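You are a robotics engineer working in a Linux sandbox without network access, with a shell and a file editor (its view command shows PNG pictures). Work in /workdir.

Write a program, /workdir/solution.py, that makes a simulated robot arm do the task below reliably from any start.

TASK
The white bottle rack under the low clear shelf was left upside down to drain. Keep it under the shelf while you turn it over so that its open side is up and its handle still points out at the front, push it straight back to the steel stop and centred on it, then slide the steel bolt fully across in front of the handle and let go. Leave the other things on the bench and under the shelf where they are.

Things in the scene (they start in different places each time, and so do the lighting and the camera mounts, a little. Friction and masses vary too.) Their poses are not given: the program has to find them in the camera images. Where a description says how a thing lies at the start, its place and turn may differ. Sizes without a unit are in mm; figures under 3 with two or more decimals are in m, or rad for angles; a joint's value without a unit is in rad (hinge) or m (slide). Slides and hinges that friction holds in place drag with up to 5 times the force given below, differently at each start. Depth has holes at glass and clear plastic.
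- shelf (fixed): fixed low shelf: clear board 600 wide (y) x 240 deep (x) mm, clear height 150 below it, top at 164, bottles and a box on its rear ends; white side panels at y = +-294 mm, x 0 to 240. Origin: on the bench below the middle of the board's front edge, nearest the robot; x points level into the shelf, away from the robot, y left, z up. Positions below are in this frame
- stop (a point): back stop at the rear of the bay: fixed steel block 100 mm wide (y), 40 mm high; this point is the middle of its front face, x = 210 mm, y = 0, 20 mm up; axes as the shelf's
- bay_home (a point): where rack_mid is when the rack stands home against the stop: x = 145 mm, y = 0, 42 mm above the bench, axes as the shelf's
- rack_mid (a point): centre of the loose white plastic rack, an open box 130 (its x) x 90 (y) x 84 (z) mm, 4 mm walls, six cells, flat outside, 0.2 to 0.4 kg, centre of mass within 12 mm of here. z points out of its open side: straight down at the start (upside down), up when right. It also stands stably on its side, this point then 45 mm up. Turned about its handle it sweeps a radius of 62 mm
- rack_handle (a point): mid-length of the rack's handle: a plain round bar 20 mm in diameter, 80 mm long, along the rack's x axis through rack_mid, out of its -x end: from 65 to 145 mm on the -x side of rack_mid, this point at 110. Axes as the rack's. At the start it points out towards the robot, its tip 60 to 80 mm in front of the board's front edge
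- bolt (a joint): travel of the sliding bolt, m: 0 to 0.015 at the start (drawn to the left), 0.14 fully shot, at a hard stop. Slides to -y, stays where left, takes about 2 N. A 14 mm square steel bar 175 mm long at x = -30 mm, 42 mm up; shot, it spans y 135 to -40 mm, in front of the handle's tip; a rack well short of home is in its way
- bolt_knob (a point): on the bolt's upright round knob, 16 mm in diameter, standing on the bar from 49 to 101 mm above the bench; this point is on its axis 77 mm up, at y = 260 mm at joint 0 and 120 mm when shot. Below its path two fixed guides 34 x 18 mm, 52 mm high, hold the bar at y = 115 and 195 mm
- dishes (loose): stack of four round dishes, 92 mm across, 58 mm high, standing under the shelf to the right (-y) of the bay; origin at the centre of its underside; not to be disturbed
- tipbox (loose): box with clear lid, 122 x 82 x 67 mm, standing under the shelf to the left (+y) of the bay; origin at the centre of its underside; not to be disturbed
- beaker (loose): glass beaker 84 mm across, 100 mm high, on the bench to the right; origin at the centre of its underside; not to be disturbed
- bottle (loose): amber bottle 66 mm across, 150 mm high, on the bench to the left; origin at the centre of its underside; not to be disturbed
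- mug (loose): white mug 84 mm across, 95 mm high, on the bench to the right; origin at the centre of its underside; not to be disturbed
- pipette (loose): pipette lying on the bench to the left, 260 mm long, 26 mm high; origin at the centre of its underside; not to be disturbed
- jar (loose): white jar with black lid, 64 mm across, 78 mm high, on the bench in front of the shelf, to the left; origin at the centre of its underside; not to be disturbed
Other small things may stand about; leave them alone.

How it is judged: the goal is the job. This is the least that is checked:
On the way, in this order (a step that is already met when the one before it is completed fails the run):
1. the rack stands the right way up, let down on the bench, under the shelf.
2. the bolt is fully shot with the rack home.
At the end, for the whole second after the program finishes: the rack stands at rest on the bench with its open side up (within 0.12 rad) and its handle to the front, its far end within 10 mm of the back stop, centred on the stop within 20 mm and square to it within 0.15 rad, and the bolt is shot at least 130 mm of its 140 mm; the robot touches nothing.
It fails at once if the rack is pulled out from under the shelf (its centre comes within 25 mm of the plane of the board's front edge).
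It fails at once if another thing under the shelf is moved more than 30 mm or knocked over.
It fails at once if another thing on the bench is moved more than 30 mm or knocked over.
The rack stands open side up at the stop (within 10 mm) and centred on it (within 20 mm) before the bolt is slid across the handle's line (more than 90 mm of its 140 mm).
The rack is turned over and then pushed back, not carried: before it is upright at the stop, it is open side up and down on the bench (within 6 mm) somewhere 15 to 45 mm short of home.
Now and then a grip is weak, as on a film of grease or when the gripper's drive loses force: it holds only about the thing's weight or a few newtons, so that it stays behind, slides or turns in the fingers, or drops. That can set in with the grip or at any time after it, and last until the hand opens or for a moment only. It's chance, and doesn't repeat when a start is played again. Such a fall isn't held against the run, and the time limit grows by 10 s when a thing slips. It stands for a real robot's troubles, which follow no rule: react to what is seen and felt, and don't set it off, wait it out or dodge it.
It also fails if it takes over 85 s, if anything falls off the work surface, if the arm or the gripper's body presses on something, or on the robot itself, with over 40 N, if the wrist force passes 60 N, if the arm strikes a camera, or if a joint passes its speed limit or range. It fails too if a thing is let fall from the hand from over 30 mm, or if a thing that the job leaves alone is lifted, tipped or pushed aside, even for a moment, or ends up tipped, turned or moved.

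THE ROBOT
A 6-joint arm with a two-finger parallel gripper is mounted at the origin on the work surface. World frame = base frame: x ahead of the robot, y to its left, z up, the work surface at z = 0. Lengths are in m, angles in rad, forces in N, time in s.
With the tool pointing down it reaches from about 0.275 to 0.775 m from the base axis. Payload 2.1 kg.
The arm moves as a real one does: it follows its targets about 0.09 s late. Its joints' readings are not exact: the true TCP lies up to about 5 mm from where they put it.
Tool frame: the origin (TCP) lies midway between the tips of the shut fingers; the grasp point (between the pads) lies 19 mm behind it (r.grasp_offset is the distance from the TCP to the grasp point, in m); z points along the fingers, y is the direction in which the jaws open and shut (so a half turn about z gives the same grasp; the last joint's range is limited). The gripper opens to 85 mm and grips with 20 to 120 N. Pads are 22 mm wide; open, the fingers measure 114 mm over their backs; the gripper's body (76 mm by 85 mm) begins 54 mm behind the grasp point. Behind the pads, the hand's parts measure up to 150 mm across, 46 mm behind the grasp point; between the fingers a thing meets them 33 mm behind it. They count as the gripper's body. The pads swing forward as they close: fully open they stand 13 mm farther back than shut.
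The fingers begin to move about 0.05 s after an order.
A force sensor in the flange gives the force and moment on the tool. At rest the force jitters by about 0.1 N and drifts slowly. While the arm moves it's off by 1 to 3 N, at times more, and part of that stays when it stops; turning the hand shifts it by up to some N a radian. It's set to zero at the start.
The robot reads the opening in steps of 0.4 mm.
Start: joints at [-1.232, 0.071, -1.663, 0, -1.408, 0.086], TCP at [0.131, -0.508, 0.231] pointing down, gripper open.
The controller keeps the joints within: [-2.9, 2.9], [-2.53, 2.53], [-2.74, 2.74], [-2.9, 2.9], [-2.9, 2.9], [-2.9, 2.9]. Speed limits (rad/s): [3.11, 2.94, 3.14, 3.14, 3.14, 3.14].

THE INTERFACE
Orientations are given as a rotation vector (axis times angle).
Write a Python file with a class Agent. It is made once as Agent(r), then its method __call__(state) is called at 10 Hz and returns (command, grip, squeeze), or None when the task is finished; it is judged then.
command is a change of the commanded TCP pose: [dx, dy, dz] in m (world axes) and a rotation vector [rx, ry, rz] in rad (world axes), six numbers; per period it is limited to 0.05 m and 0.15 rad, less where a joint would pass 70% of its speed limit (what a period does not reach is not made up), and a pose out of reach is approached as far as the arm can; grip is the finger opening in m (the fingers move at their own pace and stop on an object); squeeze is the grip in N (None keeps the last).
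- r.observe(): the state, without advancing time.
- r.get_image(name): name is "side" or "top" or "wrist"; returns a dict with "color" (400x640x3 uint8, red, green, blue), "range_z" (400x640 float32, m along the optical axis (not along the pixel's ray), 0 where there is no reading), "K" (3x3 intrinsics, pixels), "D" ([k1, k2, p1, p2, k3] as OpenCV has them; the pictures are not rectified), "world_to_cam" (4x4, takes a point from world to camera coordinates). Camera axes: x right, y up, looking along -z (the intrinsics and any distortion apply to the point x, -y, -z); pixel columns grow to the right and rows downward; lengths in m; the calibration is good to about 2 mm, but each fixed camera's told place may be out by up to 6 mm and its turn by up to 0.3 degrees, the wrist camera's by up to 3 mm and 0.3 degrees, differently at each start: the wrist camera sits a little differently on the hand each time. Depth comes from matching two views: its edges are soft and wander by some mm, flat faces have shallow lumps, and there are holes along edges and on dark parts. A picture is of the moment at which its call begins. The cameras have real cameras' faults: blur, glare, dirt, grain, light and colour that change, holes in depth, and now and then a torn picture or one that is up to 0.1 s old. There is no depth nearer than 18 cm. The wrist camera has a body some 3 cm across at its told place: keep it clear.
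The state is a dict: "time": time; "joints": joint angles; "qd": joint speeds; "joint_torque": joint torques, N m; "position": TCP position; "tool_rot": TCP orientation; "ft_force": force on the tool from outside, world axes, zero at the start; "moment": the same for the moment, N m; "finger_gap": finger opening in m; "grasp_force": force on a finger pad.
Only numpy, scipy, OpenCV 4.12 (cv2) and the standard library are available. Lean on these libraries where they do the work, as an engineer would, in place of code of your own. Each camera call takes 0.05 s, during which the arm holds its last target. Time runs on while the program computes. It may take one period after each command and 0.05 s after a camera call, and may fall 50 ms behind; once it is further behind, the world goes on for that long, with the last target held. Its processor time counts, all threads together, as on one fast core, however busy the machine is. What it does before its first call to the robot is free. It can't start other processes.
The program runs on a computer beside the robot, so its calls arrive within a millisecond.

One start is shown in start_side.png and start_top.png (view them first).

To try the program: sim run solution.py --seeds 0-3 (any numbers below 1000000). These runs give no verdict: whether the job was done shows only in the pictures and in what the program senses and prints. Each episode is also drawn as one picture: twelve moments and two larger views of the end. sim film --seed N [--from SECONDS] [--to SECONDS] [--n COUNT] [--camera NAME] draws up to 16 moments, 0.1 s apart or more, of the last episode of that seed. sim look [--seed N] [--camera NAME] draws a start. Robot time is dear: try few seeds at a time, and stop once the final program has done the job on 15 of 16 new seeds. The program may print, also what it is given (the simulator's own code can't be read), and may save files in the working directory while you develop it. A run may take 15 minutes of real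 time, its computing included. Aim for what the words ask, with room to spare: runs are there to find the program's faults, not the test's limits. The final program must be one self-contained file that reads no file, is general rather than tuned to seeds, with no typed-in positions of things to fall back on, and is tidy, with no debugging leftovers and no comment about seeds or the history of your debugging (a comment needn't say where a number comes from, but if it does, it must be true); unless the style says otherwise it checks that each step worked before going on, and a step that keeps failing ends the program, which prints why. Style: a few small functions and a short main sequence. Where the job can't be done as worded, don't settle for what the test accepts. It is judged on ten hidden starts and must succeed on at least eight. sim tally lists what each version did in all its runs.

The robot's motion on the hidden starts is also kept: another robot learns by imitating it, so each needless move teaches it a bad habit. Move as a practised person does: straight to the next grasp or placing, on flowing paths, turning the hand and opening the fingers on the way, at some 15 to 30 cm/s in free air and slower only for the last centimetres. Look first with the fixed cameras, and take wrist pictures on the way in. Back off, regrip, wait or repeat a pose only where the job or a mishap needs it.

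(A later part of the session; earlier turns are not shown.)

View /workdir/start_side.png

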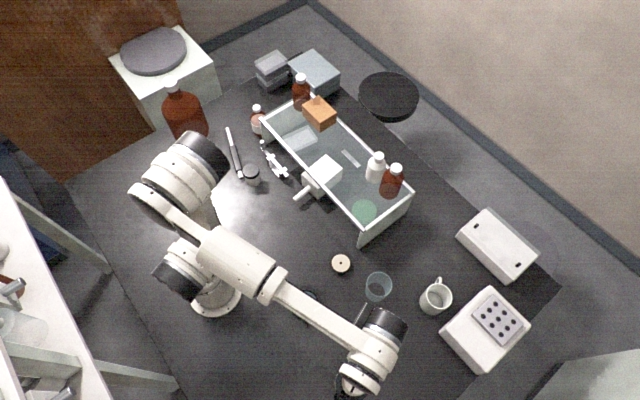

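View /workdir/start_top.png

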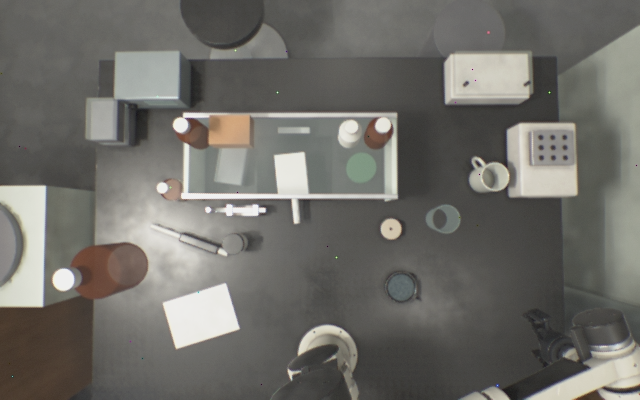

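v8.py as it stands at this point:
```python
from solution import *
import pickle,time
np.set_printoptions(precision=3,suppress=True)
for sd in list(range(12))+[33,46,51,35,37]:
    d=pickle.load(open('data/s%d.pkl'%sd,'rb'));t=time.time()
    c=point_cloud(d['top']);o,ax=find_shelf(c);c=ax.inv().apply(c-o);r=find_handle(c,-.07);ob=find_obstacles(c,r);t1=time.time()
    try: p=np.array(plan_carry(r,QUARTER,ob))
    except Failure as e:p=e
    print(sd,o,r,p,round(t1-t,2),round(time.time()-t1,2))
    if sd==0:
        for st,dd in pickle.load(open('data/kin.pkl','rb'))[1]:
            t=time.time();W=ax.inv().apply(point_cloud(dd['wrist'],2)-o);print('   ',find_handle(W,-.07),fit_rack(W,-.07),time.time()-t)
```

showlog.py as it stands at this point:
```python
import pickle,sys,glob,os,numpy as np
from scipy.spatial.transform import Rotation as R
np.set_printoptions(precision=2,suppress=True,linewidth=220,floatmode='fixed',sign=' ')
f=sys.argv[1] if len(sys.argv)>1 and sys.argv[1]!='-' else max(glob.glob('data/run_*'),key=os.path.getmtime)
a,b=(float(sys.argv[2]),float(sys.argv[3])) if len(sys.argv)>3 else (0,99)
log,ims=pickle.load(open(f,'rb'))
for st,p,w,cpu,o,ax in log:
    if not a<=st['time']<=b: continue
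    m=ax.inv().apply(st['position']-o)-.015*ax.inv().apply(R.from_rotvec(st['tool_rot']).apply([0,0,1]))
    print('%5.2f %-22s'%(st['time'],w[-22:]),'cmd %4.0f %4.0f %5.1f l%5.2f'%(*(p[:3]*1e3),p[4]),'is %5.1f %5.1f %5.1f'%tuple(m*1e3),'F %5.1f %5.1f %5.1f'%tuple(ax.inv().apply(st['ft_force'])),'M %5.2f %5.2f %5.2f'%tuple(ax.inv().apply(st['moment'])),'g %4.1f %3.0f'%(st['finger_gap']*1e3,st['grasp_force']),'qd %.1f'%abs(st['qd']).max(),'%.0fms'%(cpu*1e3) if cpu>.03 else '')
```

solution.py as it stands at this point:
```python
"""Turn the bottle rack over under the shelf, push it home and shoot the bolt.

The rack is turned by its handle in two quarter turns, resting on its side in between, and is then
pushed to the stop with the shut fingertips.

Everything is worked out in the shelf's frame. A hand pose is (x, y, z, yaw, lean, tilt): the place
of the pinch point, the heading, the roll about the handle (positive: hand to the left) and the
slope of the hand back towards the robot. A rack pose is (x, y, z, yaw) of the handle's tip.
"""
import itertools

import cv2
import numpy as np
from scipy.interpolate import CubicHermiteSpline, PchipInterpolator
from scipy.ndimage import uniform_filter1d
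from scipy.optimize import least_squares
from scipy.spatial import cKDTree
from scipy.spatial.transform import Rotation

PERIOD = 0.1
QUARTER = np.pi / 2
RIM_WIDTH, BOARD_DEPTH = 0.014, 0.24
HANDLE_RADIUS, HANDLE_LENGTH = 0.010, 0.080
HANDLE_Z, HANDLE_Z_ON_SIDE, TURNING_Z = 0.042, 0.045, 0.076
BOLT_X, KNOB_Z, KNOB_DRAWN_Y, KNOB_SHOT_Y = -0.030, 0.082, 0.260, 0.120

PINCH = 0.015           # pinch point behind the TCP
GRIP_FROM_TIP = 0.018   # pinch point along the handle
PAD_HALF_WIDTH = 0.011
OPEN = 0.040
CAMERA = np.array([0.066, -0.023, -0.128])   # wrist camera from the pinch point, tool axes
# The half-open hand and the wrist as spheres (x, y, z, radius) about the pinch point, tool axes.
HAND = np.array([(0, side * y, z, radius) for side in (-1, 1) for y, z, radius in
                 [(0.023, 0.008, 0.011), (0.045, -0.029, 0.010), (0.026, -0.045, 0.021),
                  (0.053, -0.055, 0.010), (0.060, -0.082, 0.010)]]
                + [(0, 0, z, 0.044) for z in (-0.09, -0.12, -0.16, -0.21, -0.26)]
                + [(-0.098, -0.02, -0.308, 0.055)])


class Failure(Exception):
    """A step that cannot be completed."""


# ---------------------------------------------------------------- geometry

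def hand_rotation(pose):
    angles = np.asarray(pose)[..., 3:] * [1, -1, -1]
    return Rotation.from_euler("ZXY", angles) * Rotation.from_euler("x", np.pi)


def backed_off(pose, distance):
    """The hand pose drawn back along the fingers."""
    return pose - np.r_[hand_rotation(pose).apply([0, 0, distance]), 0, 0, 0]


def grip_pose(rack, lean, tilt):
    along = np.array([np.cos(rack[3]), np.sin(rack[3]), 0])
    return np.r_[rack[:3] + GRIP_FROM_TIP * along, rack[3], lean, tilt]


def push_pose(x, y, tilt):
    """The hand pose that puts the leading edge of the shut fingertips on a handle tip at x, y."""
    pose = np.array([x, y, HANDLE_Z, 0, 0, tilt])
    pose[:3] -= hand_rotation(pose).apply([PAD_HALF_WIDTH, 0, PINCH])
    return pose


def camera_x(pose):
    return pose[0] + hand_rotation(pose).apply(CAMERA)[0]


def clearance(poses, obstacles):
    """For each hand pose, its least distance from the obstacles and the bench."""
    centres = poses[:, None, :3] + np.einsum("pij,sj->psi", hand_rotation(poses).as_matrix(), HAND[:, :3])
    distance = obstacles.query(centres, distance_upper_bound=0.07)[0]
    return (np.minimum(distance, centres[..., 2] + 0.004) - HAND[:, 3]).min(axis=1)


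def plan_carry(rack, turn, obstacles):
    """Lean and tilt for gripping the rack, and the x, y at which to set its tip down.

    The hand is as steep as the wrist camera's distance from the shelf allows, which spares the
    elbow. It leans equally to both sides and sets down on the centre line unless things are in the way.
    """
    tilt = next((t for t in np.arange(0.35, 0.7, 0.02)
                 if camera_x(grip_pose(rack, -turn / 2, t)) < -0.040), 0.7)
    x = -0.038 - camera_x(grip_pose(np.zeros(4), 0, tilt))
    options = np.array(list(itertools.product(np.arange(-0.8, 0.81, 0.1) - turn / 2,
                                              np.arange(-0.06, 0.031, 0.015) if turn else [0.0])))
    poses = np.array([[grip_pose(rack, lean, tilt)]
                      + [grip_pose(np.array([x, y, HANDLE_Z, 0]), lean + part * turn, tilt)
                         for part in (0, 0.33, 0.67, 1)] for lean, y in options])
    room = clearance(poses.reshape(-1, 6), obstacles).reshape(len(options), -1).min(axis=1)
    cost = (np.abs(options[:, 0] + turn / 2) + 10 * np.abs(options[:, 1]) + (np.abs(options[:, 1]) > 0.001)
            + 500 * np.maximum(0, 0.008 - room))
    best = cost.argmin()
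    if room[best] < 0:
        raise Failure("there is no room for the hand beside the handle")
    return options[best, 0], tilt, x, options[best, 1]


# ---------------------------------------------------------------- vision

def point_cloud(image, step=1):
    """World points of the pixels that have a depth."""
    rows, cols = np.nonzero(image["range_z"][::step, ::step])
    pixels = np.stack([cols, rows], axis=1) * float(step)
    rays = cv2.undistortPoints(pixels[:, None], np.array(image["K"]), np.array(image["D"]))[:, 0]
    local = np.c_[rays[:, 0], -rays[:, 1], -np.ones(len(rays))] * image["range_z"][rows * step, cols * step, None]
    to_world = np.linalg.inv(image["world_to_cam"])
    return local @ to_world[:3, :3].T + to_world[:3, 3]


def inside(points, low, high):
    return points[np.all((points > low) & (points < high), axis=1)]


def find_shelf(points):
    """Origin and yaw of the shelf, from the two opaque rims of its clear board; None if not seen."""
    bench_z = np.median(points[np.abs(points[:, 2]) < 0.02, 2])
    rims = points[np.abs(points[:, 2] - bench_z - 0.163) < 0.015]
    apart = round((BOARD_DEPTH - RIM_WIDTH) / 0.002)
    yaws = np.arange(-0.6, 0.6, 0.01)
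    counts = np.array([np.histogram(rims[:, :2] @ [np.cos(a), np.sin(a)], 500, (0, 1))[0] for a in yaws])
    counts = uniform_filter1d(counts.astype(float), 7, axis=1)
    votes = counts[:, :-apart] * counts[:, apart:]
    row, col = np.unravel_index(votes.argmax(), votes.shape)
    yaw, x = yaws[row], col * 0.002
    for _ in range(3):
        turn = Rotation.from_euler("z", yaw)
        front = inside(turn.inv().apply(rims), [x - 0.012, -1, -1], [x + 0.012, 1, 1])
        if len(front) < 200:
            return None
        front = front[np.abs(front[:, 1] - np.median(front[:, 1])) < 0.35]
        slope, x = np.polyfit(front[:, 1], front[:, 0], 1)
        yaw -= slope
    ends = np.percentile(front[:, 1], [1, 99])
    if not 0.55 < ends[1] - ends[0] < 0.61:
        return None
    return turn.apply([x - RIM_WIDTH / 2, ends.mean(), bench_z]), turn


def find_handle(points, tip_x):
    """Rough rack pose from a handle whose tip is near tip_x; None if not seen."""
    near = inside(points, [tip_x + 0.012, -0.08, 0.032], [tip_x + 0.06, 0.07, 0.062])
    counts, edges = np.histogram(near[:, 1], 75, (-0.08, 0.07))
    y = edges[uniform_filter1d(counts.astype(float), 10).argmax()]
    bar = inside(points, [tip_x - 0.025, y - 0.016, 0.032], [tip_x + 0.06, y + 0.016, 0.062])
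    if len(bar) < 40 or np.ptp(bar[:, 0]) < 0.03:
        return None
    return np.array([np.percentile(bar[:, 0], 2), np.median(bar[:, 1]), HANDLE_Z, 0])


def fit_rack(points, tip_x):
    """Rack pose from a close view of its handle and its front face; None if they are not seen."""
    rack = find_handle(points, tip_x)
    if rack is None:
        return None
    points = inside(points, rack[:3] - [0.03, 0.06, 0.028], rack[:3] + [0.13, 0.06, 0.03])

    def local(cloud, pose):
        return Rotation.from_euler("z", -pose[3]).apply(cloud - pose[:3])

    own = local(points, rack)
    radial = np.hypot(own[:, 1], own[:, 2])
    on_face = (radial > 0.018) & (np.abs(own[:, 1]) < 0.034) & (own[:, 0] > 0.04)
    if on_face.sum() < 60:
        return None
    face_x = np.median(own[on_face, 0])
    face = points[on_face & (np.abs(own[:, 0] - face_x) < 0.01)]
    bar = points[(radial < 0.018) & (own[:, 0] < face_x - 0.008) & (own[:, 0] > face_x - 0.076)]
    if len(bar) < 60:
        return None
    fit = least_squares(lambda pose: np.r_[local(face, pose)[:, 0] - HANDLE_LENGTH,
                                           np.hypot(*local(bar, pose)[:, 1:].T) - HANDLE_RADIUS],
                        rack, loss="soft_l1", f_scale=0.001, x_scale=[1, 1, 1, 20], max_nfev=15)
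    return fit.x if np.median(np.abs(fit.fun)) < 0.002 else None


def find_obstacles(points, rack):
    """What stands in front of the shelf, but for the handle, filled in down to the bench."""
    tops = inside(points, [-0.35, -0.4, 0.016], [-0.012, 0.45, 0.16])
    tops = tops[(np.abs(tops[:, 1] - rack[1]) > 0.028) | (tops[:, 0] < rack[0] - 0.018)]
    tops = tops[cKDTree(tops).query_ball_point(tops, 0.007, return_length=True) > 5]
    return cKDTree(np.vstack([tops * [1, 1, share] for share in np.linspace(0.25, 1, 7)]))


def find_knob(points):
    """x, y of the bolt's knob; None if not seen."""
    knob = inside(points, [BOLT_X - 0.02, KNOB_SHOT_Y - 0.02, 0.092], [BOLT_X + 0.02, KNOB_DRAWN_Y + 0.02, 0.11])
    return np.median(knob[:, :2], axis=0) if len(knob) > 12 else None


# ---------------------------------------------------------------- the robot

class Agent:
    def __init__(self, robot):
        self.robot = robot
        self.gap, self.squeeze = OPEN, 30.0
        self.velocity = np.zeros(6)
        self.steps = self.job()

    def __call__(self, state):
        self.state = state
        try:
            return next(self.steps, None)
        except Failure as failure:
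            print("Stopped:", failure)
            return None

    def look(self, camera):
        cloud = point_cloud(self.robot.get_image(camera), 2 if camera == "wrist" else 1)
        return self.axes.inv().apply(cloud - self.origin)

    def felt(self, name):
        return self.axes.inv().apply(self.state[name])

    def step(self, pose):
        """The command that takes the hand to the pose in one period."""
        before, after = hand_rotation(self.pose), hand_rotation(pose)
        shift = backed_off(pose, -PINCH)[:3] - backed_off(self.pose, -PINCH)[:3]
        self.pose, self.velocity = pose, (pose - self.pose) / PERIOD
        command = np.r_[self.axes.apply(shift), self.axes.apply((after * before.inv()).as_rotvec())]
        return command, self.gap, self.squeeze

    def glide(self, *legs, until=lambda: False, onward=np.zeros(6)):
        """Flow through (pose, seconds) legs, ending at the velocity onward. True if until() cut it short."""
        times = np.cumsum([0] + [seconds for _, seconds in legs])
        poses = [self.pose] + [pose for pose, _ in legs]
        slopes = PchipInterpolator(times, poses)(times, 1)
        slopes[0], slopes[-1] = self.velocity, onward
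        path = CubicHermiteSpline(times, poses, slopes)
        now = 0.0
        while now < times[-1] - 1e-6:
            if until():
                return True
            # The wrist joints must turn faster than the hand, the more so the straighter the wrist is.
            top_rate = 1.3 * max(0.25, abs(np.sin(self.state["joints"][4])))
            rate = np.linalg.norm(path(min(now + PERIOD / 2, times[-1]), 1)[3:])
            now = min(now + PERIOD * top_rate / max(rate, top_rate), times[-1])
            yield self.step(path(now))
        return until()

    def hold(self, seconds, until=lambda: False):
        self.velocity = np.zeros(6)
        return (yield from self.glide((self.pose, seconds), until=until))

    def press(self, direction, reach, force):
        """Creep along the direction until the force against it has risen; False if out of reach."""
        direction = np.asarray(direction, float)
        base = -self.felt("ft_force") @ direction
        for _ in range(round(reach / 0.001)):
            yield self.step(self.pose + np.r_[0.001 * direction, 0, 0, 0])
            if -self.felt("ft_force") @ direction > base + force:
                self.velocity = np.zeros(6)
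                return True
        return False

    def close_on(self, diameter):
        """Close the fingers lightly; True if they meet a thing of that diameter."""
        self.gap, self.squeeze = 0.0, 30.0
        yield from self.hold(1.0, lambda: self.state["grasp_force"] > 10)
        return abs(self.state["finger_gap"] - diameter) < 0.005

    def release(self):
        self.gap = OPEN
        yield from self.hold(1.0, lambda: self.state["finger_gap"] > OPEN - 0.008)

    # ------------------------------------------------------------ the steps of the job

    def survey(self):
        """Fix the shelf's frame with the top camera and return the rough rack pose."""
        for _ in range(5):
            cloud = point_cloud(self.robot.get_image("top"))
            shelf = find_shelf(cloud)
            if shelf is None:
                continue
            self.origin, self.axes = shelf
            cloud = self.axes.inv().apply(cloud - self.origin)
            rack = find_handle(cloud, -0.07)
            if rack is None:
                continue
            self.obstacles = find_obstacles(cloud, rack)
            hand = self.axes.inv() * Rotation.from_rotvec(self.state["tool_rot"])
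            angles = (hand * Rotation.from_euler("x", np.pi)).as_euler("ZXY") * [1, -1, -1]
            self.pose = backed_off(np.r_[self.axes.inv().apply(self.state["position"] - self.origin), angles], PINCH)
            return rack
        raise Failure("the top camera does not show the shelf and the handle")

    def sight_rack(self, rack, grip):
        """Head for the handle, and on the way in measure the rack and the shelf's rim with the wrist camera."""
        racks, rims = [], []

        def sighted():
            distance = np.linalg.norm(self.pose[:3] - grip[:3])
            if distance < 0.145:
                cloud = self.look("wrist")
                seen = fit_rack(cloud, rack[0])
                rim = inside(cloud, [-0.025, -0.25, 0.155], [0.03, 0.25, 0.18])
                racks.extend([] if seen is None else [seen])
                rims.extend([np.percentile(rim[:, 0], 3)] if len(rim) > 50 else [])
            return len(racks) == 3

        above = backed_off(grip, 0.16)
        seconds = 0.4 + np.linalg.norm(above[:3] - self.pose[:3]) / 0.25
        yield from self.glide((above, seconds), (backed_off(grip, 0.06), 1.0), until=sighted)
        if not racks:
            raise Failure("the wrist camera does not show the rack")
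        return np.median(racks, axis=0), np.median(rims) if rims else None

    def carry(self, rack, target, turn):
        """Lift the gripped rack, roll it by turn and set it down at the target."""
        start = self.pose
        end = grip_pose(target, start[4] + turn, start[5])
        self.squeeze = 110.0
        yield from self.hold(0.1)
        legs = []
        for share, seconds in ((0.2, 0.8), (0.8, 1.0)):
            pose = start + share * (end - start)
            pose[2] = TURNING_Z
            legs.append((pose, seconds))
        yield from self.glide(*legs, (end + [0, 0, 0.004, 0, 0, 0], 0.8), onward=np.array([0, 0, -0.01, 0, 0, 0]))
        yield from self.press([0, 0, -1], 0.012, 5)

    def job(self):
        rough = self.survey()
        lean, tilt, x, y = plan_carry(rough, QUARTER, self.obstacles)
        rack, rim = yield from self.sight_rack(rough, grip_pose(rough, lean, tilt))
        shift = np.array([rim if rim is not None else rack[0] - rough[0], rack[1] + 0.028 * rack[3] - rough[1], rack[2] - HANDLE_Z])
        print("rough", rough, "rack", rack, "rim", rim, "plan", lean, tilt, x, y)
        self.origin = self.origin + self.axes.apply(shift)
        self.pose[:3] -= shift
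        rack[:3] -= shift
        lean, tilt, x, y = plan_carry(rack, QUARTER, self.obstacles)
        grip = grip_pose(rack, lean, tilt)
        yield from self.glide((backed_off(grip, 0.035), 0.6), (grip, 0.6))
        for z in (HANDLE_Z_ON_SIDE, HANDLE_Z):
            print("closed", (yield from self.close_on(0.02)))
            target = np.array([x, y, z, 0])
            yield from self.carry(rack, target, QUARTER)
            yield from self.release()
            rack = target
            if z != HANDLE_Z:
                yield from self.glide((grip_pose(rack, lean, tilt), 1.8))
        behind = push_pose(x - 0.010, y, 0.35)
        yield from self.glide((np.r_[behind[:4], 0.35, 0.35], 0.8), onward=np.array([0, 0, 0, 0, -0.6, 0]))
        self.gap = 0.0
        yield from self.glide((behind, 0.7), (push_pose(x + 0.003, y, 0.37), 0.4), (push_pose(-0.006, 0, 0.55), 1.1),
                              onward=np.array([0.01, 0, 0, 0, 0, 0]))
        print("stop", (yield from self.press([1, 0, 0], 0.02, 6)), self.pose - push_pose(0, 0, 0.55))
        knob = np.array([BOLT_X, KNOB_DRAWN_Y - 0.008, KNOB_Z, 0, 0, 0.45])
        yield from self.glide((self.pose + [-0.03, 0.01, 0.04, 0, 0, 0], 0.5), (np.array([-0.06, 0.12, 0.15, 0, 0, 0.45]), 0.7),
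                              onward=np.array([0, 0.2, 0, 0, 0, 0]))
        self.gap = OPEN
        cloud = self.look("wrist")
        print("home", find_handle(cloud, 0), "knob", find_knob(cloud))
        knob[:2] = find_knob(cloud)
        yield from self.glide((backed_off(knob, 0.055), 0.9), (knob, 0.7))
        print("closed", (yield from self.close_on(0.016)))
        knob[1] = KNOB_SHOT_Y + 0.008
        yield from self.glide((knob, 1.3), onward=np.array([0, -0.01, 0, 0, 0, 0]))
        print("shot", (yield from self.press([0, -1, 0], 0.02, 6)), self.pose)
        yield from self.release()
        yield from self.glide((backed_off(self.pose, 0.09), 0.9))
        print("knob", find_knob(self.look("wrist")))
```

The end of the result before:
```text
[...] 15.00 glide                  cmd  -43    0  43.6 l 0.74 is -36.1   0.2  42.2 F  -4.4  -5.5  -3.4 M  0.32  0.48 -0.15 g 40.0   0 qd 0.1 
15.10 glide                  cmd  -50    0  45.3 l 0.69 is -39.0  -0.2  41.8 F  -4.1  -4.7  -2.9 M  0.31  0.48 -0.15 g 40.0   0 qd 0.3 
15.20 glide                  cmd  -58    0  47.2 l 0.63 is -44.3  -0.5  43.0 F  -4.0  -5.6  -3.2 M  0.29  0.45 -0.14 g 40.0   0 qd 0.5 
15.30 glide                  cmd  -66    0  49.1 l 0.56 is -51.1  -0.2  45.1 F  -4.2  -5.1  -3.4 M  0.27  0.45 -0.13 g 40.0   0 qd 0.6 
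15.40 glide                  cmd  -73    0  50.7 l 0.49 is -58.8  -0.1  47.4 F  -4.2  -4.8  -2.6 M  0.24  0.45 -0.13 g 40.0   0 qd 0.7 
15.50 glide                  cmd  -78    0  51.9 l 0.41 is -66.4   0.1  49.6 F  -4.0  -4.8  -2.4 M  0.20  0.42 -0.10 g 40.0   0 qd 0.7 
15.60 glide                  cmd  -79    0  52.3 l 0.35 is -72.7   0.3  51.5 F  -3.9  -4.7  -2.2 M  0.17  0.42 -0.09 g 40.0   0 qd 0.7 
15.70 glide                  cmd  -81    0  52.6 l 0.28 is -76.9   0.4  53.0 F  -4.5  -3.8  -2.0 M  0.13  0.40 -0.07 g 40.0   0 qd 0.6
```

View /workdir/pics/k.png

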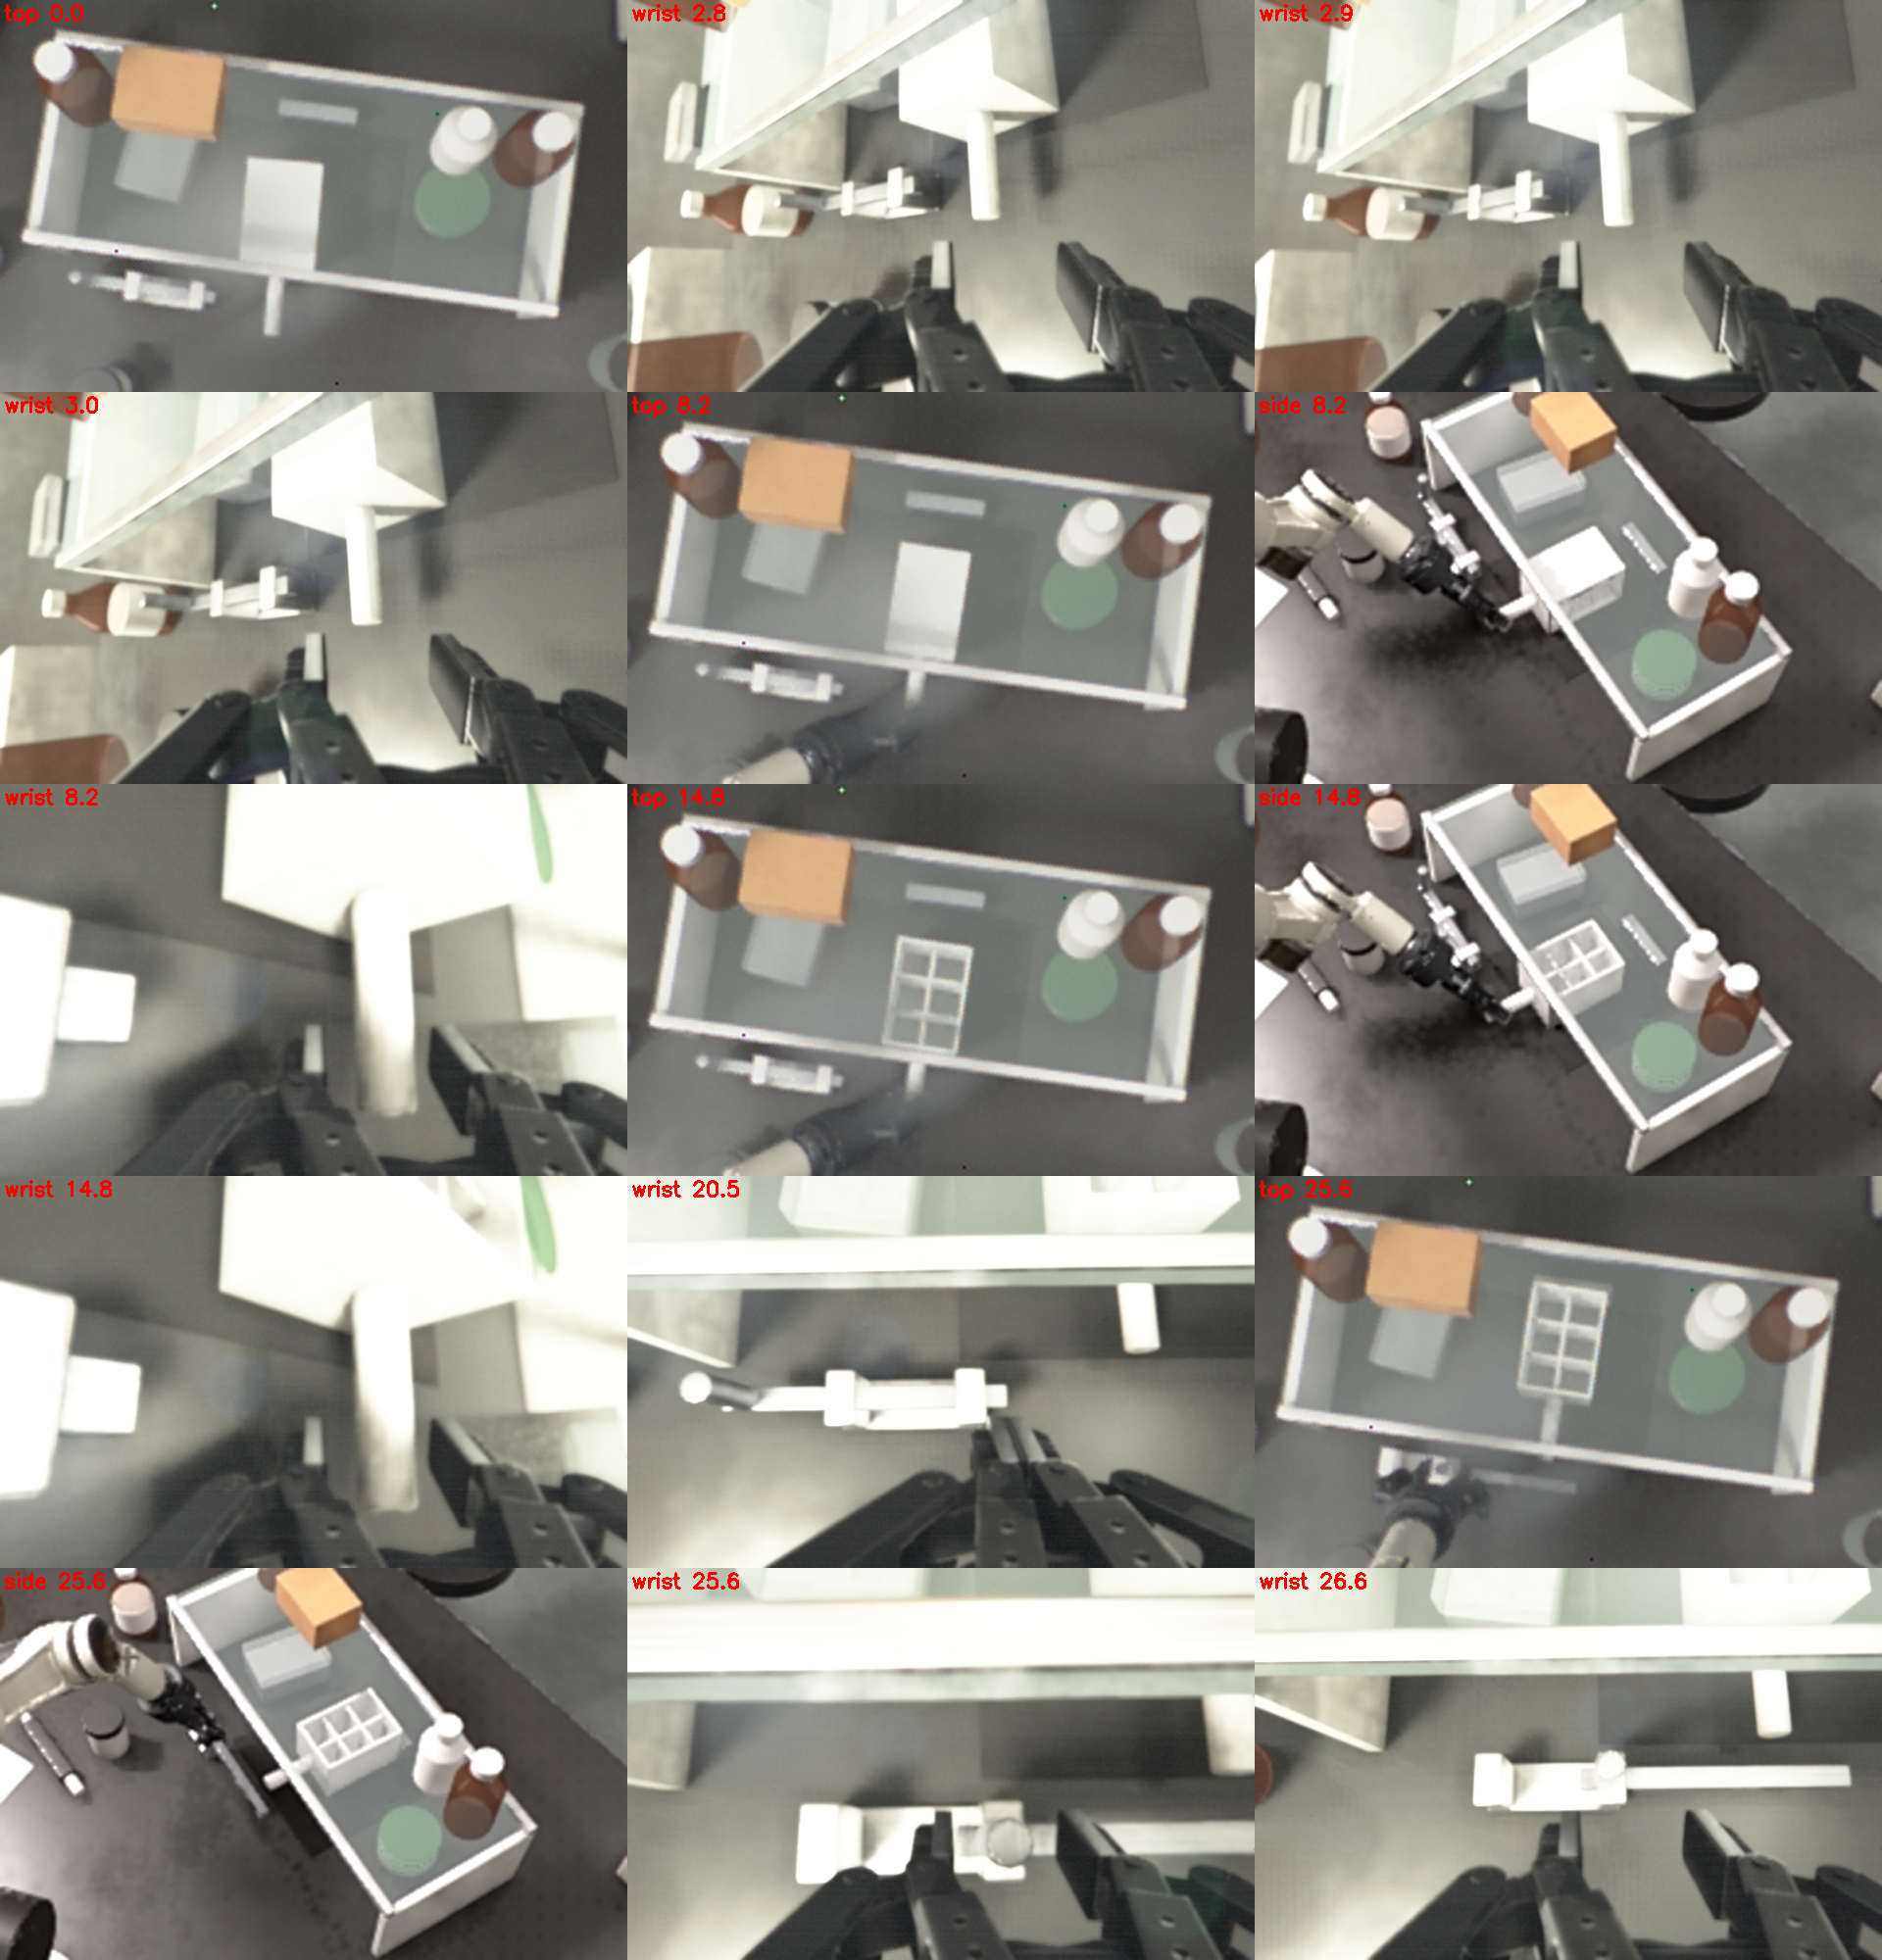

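```bash
cd /workdir; python3 - <<'E'
s=open('solution.py').read()
head=s[:s.index('# ---------------------------------------------------------------- the robot')]
head=head.replace('''HANDLE_RADIUS, HANDLE_LENGTH = 0.010, 0.080
''','''RACK_HEIGHT, TIP_TO_CENTRE = 0.084, 0.145
HANDLE_RADIUS, HANDLE_LENGTH = 0.010, 0.080
''').replace('''BOLT_X, KNOB_Z, KNOB_DRAWN_Y, KNOB_SHOT_Y = -0.030, 0.082, 0.260, 0.120
''','''BOLT_X, GUIDE_Y, KNOB_DRAWN_Y, KNOB_SHOT_Y = -0.030, 0.195, 0.260, 0.120
KNOB_DIAMETER, KNOB_Z = 0.016, 0.082
''')
head=head.replace('''def grip_pose(''','''def raised(pose, height):
    return pose + [0, 0, height, 0, 0, 0]


def grip_pose(''')
head=head.replace('"""Lean and tilt for gripping the rack, and the x, y at which to set its tip down.','"""The hand pose that grips the rack, and the rack pose at which to set it down after the turn.')
head=head.replace("t)) < -0.040), 0.7)","t)) < -0.037), 0.7)")
head=head.replace('''    return options[best, 0], tilt, x, options[best, 1]''','''    z = HANDLE_Z + HANDLE_Z_ON_SIDE - rack[2] if turn else rack[2]
    return poses[best, 0], np.array([x, options[best, 1], z, 0])''')
a=head.index('    own = local(points, rack)'); b=head.index('def find_obstacles')
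head=head[:a]+'''    for _ in range(2):
        own = local(points, rack)
        radial = np.hypot(own[:, 1], own[:, 2])
        on_face = (radial > 0.018) & (np.abs(own[:, 1]) < 0.034) & (own[:, 0] > 0.04)
        if on_face.sum() < 60:
            return None
        before_face = np.median(own[on_face, 0]) - own[:, 0]
        face = points[on_face & (np.abs(before_face) < 0.01)]
        bar = points[(radial < 0.018) & (before_face > 0.008) & (before_face < 0.076)]
        if len(bar) < 60:
            return None
        fit = least_squares(lambda pose: np.r_[local(face, pose)[:, 0] - HANDLE_LENGTH,
                                               np.hypot(*local(bar, pose)[:, 1:].T) - HANDLE_RADIUS],
                            rack, loss="soft_l1", f_scale=0.001, x_scale=[1, 1, 1, 20], max_nfev=12)
        rack = fit.x
    return rack if np.median(np.abs(fit.fun)) < 0.002 else None


def find_cells(image, origin, axes):
    """Rack pose from the thin bright walls of its cells; None unless its open side is up."""
    pixel = 0.002
    xs, ys = np.arange(-0.02, 0.25, pixel), np.arange(-0.15, 0.15, pixel)
    plane = np.stack(np.meshgrid(xs, ys, RACK_HEIGHT, indexing="ij"), axis=-1).reshape(-1, 3)
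    to_camera = np.array(image["world_to_cam"])
    seen = ((axes.apply(plane) + origin) @ to_camera[:3, :3].T + to_camera[:3, 3]) * [1, -1, -1]
    where = cv2.projectPoints(seen, np.zeros(3), np.zeros(3), np.array(image["K"]), np.array(image["D"]))[0]
    view = cv2.remap(image["color"].mean(axis=2, dtype=np.float32),
                     where.reshape(len(xs), len(ys), 2).astype(np.float32), None, cv2.INTER_LINEAR)
    view = cv2.morphologyEx(cv2.GaussianBlur(view, (0, 0), 0.8), cv2.MORPH_TOPHAT, np.ones((8, 8)))
    view[xs < 0.035] = np.median(view)   # the shelf's front rim hides this strip
    u, v = np.mgrid[-36:37, -28:29] * pixel
    best = (0.0, None)
    for yaw in np.arange(-0.3, 0.31, 0.04):
        x, y = np.abs(u * np.cos(yaw) + v * np.sin(yaw)), np.abs(v * np.cos(yaw) - u * np.sin(yaw))
        to_wall = np.min(np.abs([x - 0.021, x - 0.063, y, y - 0.043]), axis=0)
        walls = np.exp(-(to_wall / 0.004) ** 2) * (x < 0.067) * (y < 0.047)
        _, score, _, (col, row) = cv2.minMaxLoc(cv2.matchTemplate(view, walls.astype(np.float32), cv2.TM_CCOEFF_NORMED))
        if score > best[0]:
            best = (score, np.array([xs[row + 36] - TIP_TO_CENTRE * np.cos(yaw),
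                                     ys[col + 28] - TIP_TO_CENTRE * np.sin(yaw), HANDLE_Z, yaw]))
    return best[1] if best[0] > 0.45 else None


'''+head[b:]
a=head.index('def find_knob')
head=head[:a]+'''def find_bolt(points):
    """The knob's x, y and, going by the outer guide, its y when shot; None if they are not seen."""
    knob = inside(points, [BOLT_X - 0.02, KNOB_SHOT_Y - 0.025, 0.09], [BOLT_X + 0.02, KNOB_DRAWN_Y + 0.025, 0.11])
    if len(knob) < 12:
        return None
    x, y = np.median(knob[:, :2], axis=0)
    guide = inside(points, [x - 0.018, GUIDE_Y - 0.025, 0.044], [x + 0.018, GUIDE_Y + 0.025, 0.06])
    guide = guide[np.abs(guide[:, 0] - x) > 0.01]
    if len(guide) < 12:
        return None
    return x, y, np.median(guide[:, 1]) - GUIDE_Y + KNOB_SHOT_Y


'''
body='''# ---------------------------------------------------------------- the robot

class Agent:
    """Runs job(), a generator that yields one command per period."""

    def __init__(self, robot):
        self.robot = robot
        self.gap, self.squeeze = OPEN, LIGHT_GRIP
        self.velocity = np.zeros(6)
        self.steps = self.job()

    def __call__(self, state):
        self.state = state
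        try:
            return next(self.steps, None)
        except Failure as failure:
            print("Stopped:", failure)
            return None

    def job(self):
        rack = self.survey()
        rack = yield from self.turn_over(rack)
        yield from self.push_home(rack)
        yield from self.shoot_bolt()

    # ------------------------------------------------------------ sensing

    def wrist_cloud(self):
        return self.axes.inv().apply(point_cloud(self.robot.get_image("wrist"), 2) - self.origin)

    def upright_rack(self, pictures):
        """The rack's pose if one of so many top pictures shows it open side up, else None."""
        seen = (find_cells(self.robot.get_image("top"), self.origin_by_top, self.axes) for _ in range(pictures))
        return next((rack for rack in seen if rack is not None), None)

    def felt(self, name):
        return self.axes.inv().apply(self.state[name])

    def force_guard(self, limit):
        """A test for whether the force on the hand has changed by the limit since now."""
        base = self.felt("ft_force")
        return lambda: np.linalg.norm(self.felt("ft_force") - base) > limit

    def holding(self, diameter):
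        return abs(self.state["finger_gap"] - diameter) < 0.006

    # ------------------------------------------------------------ moving

    def step(self, pose):
        """The command that takes the hand to the pose in one period."""
        shift = backed_off(pose, -PINCH)[:3] - backed_off(self.pose, -PINCH)[:3]
        turn = (hand_rotation(pose) * hand_rotation(self.pose).inv()).as_rotvec()
        self.pose, self.velocity = pose, (pose - self.pose) / PERIOD
        return np.r_[self.axes.apply(shift), self.axes.apply(turn)], self.gap, self.squeeze

    def glide(self, *legs, until=lambda: False, onward=()):
        """Flow through (pose, seconds) legs, ending at the velocity onward. True if until() cut it short."""
        times = np.cumsum([0] + [seconds for _, seconds in legs])
        poses = [self.pose] + [pose for pose, _ in legs]
        slopes = PchipInterpolator(times, poses)(times, 1)
        slopes[0], slopes[-1] = self.velocity, np.r_[onward, np.zeros(6 - len(onward))]
        path = CubicHermiteSpline(times, poses, slopes)
        now = 0.0
        while now < times[-1]:
            if until():
                return True
            # The wrist joints must turn faster than the hand, the more so the straighter the wrist is.
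            top_rate = 1.3 * max(0.25, abs(np.sin(self.state["joints"][4])))
            rate = np.linalg.norm(path(min(now + PERIOD / 2, times[-1]), 1)[3:])
            now += PERIOD * top_rate / max(rate, top_rate)
            now = times[-1] if now > times[-1] - PERIOD / 3 else now
            yield self.step(path(now))
        return False

    def hold(self, seconds, until=lambda: False):
        self.velocity = np.zeros(6)
        yield from self.glide((self.pose, seconds), until=until)

    def press(self, velocity, reach, force):
        """Creep on until the force against the motion has risen; False if it has not within reach."""
        speed = np.linalg.norm(velocity)
        base = self.felt("ft_force")
        for _ in range(round(reach / speed / PERIOD)):
            yield self.step(self.pose + np.r_[velocity, 0, 0, 0] * PERIOD)
            if (base - self.felt("ft_force")) @ velocity > force * speed:
                self.velocity = np.zeros(6)
                return True
        return False

    def grasp(self, diameter, *legs):
        """Follow the legs and close lightly; True if the way was free and the fingers hold that diameter."""
        if (yield from self.glide(*legs, until=self.force_guard(15))):
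            return False
        self.gap, self.squeeze = 0.0, LIGHT_GRIP
        yield from self.hold(0.6, lambda: self.state["grasp_force"] > 10)
        return self.holding(diameter)

    def release(self):
        self.gap = OPEN
        yield from self.hold(1.0, lambda: self.state["finger_gap"] > OPEN - 0.008)

    def legs_into(self, grip):
        """Legs that line the open fingers up with the grip pose and then slide them into it."""
        lined_up = backed_off(grip, 0.04)
        return (lined_up, 0.2 + np.linalg.norm(lined_up[:3] - self.pose[:3]) / 0.16), (grip, 0.6)

    # ------------------------------------------------------------ the steps of the job

    def survey(self):
        """Fix the shelf's frame with the top camera and return the rough rack pose."""
        for _ in range(5):
            cloud = point_cloud(self.robot.get_image("top"))
            shelf = find_shelf(cloud)
            if shelf is None:
                continue
            self.origin, self.axes = shelf
            self.origin_by_top = self.origin
            cloud = self.axes.inv().apply(cloud - self.origin)
            rack = find_handle(cloud, -0.07)
            if rack is None:
                continue
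            self.obstacles = find_obstacles(cloud, rack)
            hand = self.axes.inv() * Rotation.from_rotvec(self.state["tool_rot"])
            angles = (hand * Rotation.from_euler("x", np.pi)).as_euler("ZXY") * [1, -1, -1]
            self.pose = backed_off(np.r_[self.axes.inv().apply(self.state["position"] - self.origin), angles], PINCH)
            return rack
        raise Failure("the top camera does not show the shelf and the handle")

    def sight_rack(self, rough, turn, first):
        """Head for the handle and return the rack's pose as the wrist camera sees it on the way in.

        The first sighting also takes the top camera's calibration error out of the shelf's frame.
        """
        grip, _ = plan_carry(rough, turn, self.obstacles)
        above = backed_off(grip, 0.16)
        if first:
            legs = [(above, 0.4 + np.linalg.norm(above[:3] - self.pose[:3]) / 0.25)]
        else:
            legs = [(backed_off(np.r_[grip[:4], (grip[4] + self.pose[4]) / 2, grip[5]], 0.13), 0.8), (above, 0.8)]
        yield from self.glide(*legs, onward=hand_rotation(grip).apply([0, 0, 0.12 if first else 0.0]))
        racks, rims = [], []

        def sighted():
            if np.linalg.norm(self.pose[:3] - grip[:3]) < 0.15:
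                cloud = self.wrist_cloud()
                seen = fit_rack(cloud, rough[0])
                rim = inside(cloud, [-0.025, -0.25, 0.15], [0.03, 0.25, 0.18])
                racks.extend([] if seen is None else [seen])
                rims.extend([np.percentile(rim[:, 0], 10)] if len(rim) > 50 else [])
            return len(racks) == 3

        yield from self.glide((backed_off(grip, 0.07), 1.0), until=sighted)
        if not racks:
            raise Failure("the wrist camera does not show the rack")
        rack = np.median(racks, axis=0)
        if first:
            shift = rack[:3] - rough[:3] + [0, 0.028 * rack[3], 0]   # the rough y is that of the handle's visible middle
            shift[0] = np.median(rims) if rims else shift[0]
            self.origin = self.origin + self.axes.apply(shift)
            self.pose[:3] -= shift
            rack[:3] -= shift
        return rack

    def carry(self, target, turn):
        """Lift the gripped rack, roll it by turn and set it down at the target; False if it slipped."""
        start, end = self.pose, grip_pose(target, self.pose[4] + turn, self.pose[5])
        unloaded, loads = self.felt("moment")[1], []

        def slipped():
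            """The rack hangs far out from the hand, so its moment vanishes once its far end sinks to the bench."""
            if self.pose[2] > (end[2] + 0.012 if loads else TURNING_Z - 0.007):
                loads.append(self.felt("moment")[1] - unloaded)
                return (loads[0] < 0.15 or abs(loads[-1] - np.median(loads[-6:])) > 0.55 * loads[0]
                        or not self.holding(2 * HANDLE_RADIUS))
            return False

        self.squeeze = FIRM_GRIP
        yield from self.hold(PERIOD)
        up, over = (np.r_[p[:2], TURNING_Z, p[3:]] for p in (0.8 * start + 0.2 * end, 0.2 * start + 0.8 * end))
        down = np.array([0, 0, -0.013])
        if not (yield from self.glide((up, 0.8), (over, 1.0 if turn else 0.4), (raised(end, 0.005), 0.8),
                                      until=slipped, onward=down)):
            return (yield from self.press(down, 0.014, 5))
        if self.state["finger_gap"] > HANDLE_RADIUS:
            self.squeeze = LIGHT_GRIP
            rest = min(start, end, key=lambda pose: np.abs(pose - self.pose).sum())
            self.velocity = self.velocity / 2
            yield from self.glide((rest, 0.9 + abs(rest[4] - self.pose[4])), until=self.force_guard(12))
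        return False

    def turn_over(self, rack):
        """Turn the rack until it stands open side up in line with the stop, and return its pose."""
        turn, turns_done, in_fingers = QUARTER, 0, False
        for attempt in range(8):
            if not in_fingers:
                rack = yield from self.sight_rack(rack, turn, first=attempt == 0)
            grip, target = plan_carry(rack, turn, self.obstacles)
            legs = [(grip, 0.5 + 0.8 * abs(grip[4] - self.pose[4]))] if in_fingers else self.legs_into(grip)
            in_fingers = (yield from self.grasp(2 * HANDLE_RADIUS, *legs)) and (yield from self.carry(target, turn))
            yield from self.release()
            if in_fingers:
                rack, turns_done = target, turns_done + 1
            else:
                print("The rack was not held; looking at it again.")
                rack[:2] = self.pose[0] - GRIP_FROM_TIP, self.pose[1]
                yield from self.glide((backed_off(self.pose, 0.05), 0.7))
            seen = self.upright_rack(pictures=1 if in_fingers and turns_done == 1 else 3)
            turn = QUARTER if seen is None else 0.0
            if seen is not None:
                in_fingers = in_fingers and abs(seen[1] - rack[1]) < 0.015
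                rack = rack if in_fingers else seen
                if abs(rack[1]) < 0.008 and abs(seen[3]) < 0.07 and rack[0] < -0.02:
                    return rack
        raise Failure("the rack keeps slipping or does not come to stand open side up")

    def push_home(self, rack):
        """Slide the fingers off the handle, shut them and push its tip until the rack meets the stop."""
        for _ in range(3):
            x, y = rack[:2]
            tilt = np.interp(x, [-0.06, 0], [0.35, 0.55])
            behind = push_pose(x - 0.012, y, tilt)
            clear = np.r_[behind[0], self.pose[1], behind[2:4], 0.45 * self.pose[4], tilt]
            yield from self.glide((clear, 0.8), onward=[0, 0, 0, 0, -0.8 * self.pose[4]])
            self.gap, self.squeeze = 0.0, LIGHT_GRIP
            yield from self.glide((behind, 0.6))
            forward = np.array([0.01, 0, 0])
            legs = [(push_pose(x + 0.002, y, tilt), 0.4), (push_pose(max(x + 0.003, -0.004), 0, 0.55), 0.3 - x / 0.08)]
            stopped = ((yield from self.glide(*legs, until=self.force_guard(18), onward=forward))
                       or (yield from self.press(forward, 0.018, 9)))
            rack = self.upright_rack(pictures=4)
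            if rack is None:
                raise Failure("the rack is not seen open side up after the push")
            if stopped and rack[0] > -0.008 and abs(rack[1] + TIP_TO_CENTRE * rack[3]) < 0.015 and abs(rack[3]) < 0.1:
                return
            print("The rack is not home yet; pushing again.")
            self.velocity = np.zeros(6)
        raise Failure("the rack does not come to stand squarely at the stop")

    def sight_bolt(self, *legs):
        """Follow the legs until the wrist camera shows the bolt, and return it as find_bolt does."""
        seen = []

        def sighted():
            if self.pose[1] > 0.1 and self.pose[2] > 0.14:
                seen.append(find_bolt(self.wrist_cloud()))
            return any(seen)

        if not (yield from self.glide(*legs, until=sighted)):
            yield from self.hold(0.4, sighted)
        if not any(seen):
            raise Failure("the wrist camera does not show the bolt")
        return seen[-1]

    def shoot_bolt(self):
        """Take the knob, slide it to its hard stop, let go and look at it."""
        tilt = 0.45
        self.velocity = np.zeros(6)
        yield from self.glide((self.pose + [-0.012, 0, 0.008, 0, 0, 0], 0.3), onward=[-0.06, 0.02, 0.09])
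        self.gap = OPEN
        x, y, shot_y = yield from self.sight_bolt((np.array([-0.06, 0.11, 0.145, 0, 0, tilt]), 0.9),
                                                  (np.array([-0.065, KNOB_DRAWN_Y - 0.03, 0.165, 0, 0, tilt]), 0.8))
        for _ in range(3):
            stopped = False
            grip = np.array([x, y, KNOB_Z, 0, 0, tilt])
            if (yield from self.grasp(KNOB_DIAMETER, (backed_off(grip, 0.06), 0.3 + abs(y - self.pose[1]) / 0.2), (grip, 0.7))):
                across, blocked = np.array([0, -0.013, 0]), self.force_guard(35)
                nearly = np.r_[x, min(y, shot_y + 0.006), grip[2:]]
                if not (yield from self.glide((nearly, 0.3 + (y - nearly[1]) / 0.12), onward=across,
                                              until=lambda: blocked() or not self.holding(KNOB_DIAMETER))):
                    stopped = yield from self.press(across, 0.016, 6)
            yield from self.release()
            yield from self.glide((backed_off(self.pose, 0.09), 0.9))
            x, y, shot_y = yield from self.sight_bolt((self.pose, PERIOD))
            if y < shot_y + (0.007 if stopped else 0.003):
                return
            print("The bolt is not fully shot; taking it again.")
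        raise Failure("the bolt does not slide fully across")
'''
head=head.replace("OPEN = 0.040\n","OPEN = 0.040\nLIGHT_GRIP, FIRM_GRIP = 20.0, 110.0\n")
open('solution.py','w').write(head+body)
E
cat > v9.py <<'E'
import solution,pickle,glob,time,numpy as np,re,sys
src=open('solution.py').read().replace("return best[1] if best[0] > 0.45 else None","return best")
exec(src)
np.set_printoptions(precision=3,suppress=True)
if len(sys.argv)<2:
  for sd in list(range(12))+[33,46,51,35,37]:
    d=pickle.load(open('data/s%d.pkl'%sd,'rb'));o,ax=find_shelf(point_cloud(d['top']));t=time.time()
    print(sd,find_cells(d['top'],o,ax),round(time.time()-t,3),round(find_cells(d['top2'],o,ax)[0],2))
for f in glob.glob('data/run_*'):
    log,ims=pickle.load(open(f,'rb'));o,ax=find_shelf(point_cloud(ims[0][2]))
    for n,st,im,oo,_ in ims:
        if n!='wrist': print(n,round(st['time'],1),find_cells(im,o,ax))
        else:
            c=ax.inv().apply(point_cloud(im,2)-oo);t=time.time()
            print(n,round(st['time'],1),fit_rack(c,-.065),round(time.time()-t,3),find_bolt(c))
E
python3 v9.py
```

```text
0 (0.3184087872505188, array([-0.071, -0.029,  0.042,  0.06 ])) 0.018 0.32
1 (0.3172074556350708, array([-0.053, -0.009,  0.042, -0.02 ])) 0.015 0.32
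2 (0.34488940238952637, array([-0.074,  0.028,  0.042, -0.1  ])) 0.014 0.34
3 (0.3105852007865906, array([-0.085, -0.041,  0.042, -0.06 ])) 0.013 0.31
4 (0.3178081512451172, array([-0.079, -0.039,  0.042, -0.06 ])) 0.013 0.32
5 (0.33623871207237244, array([-0.082,  0.006,  0.042, -0.1  ])) 0.015 0.34
6 (0.305535227060318, array([-0.071, -0.035,  0.042, -0.02 ])) 0.014 0.31
7 (0.3170846104621887, array([-0.074, -0.038,  0.042,  0.1  ])) 0.014 0.32
8 (0.317641943693161, array([-0.051, -0.049,  0.042, -0.02 ])) 0.013 0.32
9 (0.3040299117565155, array([-0.07 ,  0.002,  0.042,  0.1  ])) 0.014 0.33
10 (0.32532650232315063, array([-0.084, -0.044,  0.042,  0.1  ])) 0.014 0.32
11 (0.3131057620048523, array([-0.048, -0.006,  0.042, -0.1  ])) 0.015 0.32
33 (0.3138066828250885, array([-0.057, -0.017,  0.042,  0.02 ])) 0.013 0.31
46 (0.3220720887184143, array([-0.073, -0.079,  0.042,  0.06 ])) 0.014 0.32
51 (0.32990211248397827, array([-0.051, -0.027,  0.042,  0.06 ])) 0.013 0.33
35 (0.3280072510242462, array([-0.078, -0.09 ,  0.042,  0.1  ])) 0.014 0.33
37 (0.3343782126903534, array([-0.078,  0.01 ,  0.042, -0.1  ])) 0.014 0.34
top 0.0 (0.3184087872505188, array([-0.071, -0.029,  0.042,  0.06 ]))
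wrist 2.8 [-0.075  0.013  0.035  0.065] 0.008 (np.float64(-0.04086675418486123), np.float64(0.24573349966068414), np.float64(0.11253230834168665))
wrist 2.9 [-0.075  0.013  0.036  0.064] 0.006 (np.float64(-0.04083443806500409), np.float64(0.24697591336191269), np.float64(0.11399404463489696))
wrist 3.0 [-0.075  0.013  0.036  0.068] 0.006 (np.float64(-0.041785760709598024), np.float64(0.2450231185797454), np.float64(0.1148481717273109))
top 8.2 (0.34078410267829895, array([-0.065, -0.035,  0.042, -0.02 ]))
side 8.2 (0.30433595180511475, array([-0.081, -0.031,  0.042, -0.06 ]))
wrist 8.2 None 0.0 None
top 14.8 (0.7016916275024414, array([-0.063,  0.005,  0.042, -0.02 ]))
side 14.8 (0.568185567855835, array([-0.075, -0.001,  0.042, -0.02 ]))
wrist 14.8 None 0.0 None
wrist 20.5 None 0.0 (np.float64(-0.0276269929384712), np.float64(0.24415115139265706), np.float64(0.1140755116147007))
top 25.6 (0.792332112789154, array([-0.005,  0.005,  0.042, -0.02 ]))
side 25.6 (0.6841543912887573, array([-0.017, -0.003,  0.042, -0.02 ]))
wrist 25.6 None 0.0 None
wrist 26.6 None 0.0 (np.float64(-0.027185242719633382), np.float64(0.11617846704170959), np.float64(0.11473346061831705))
```

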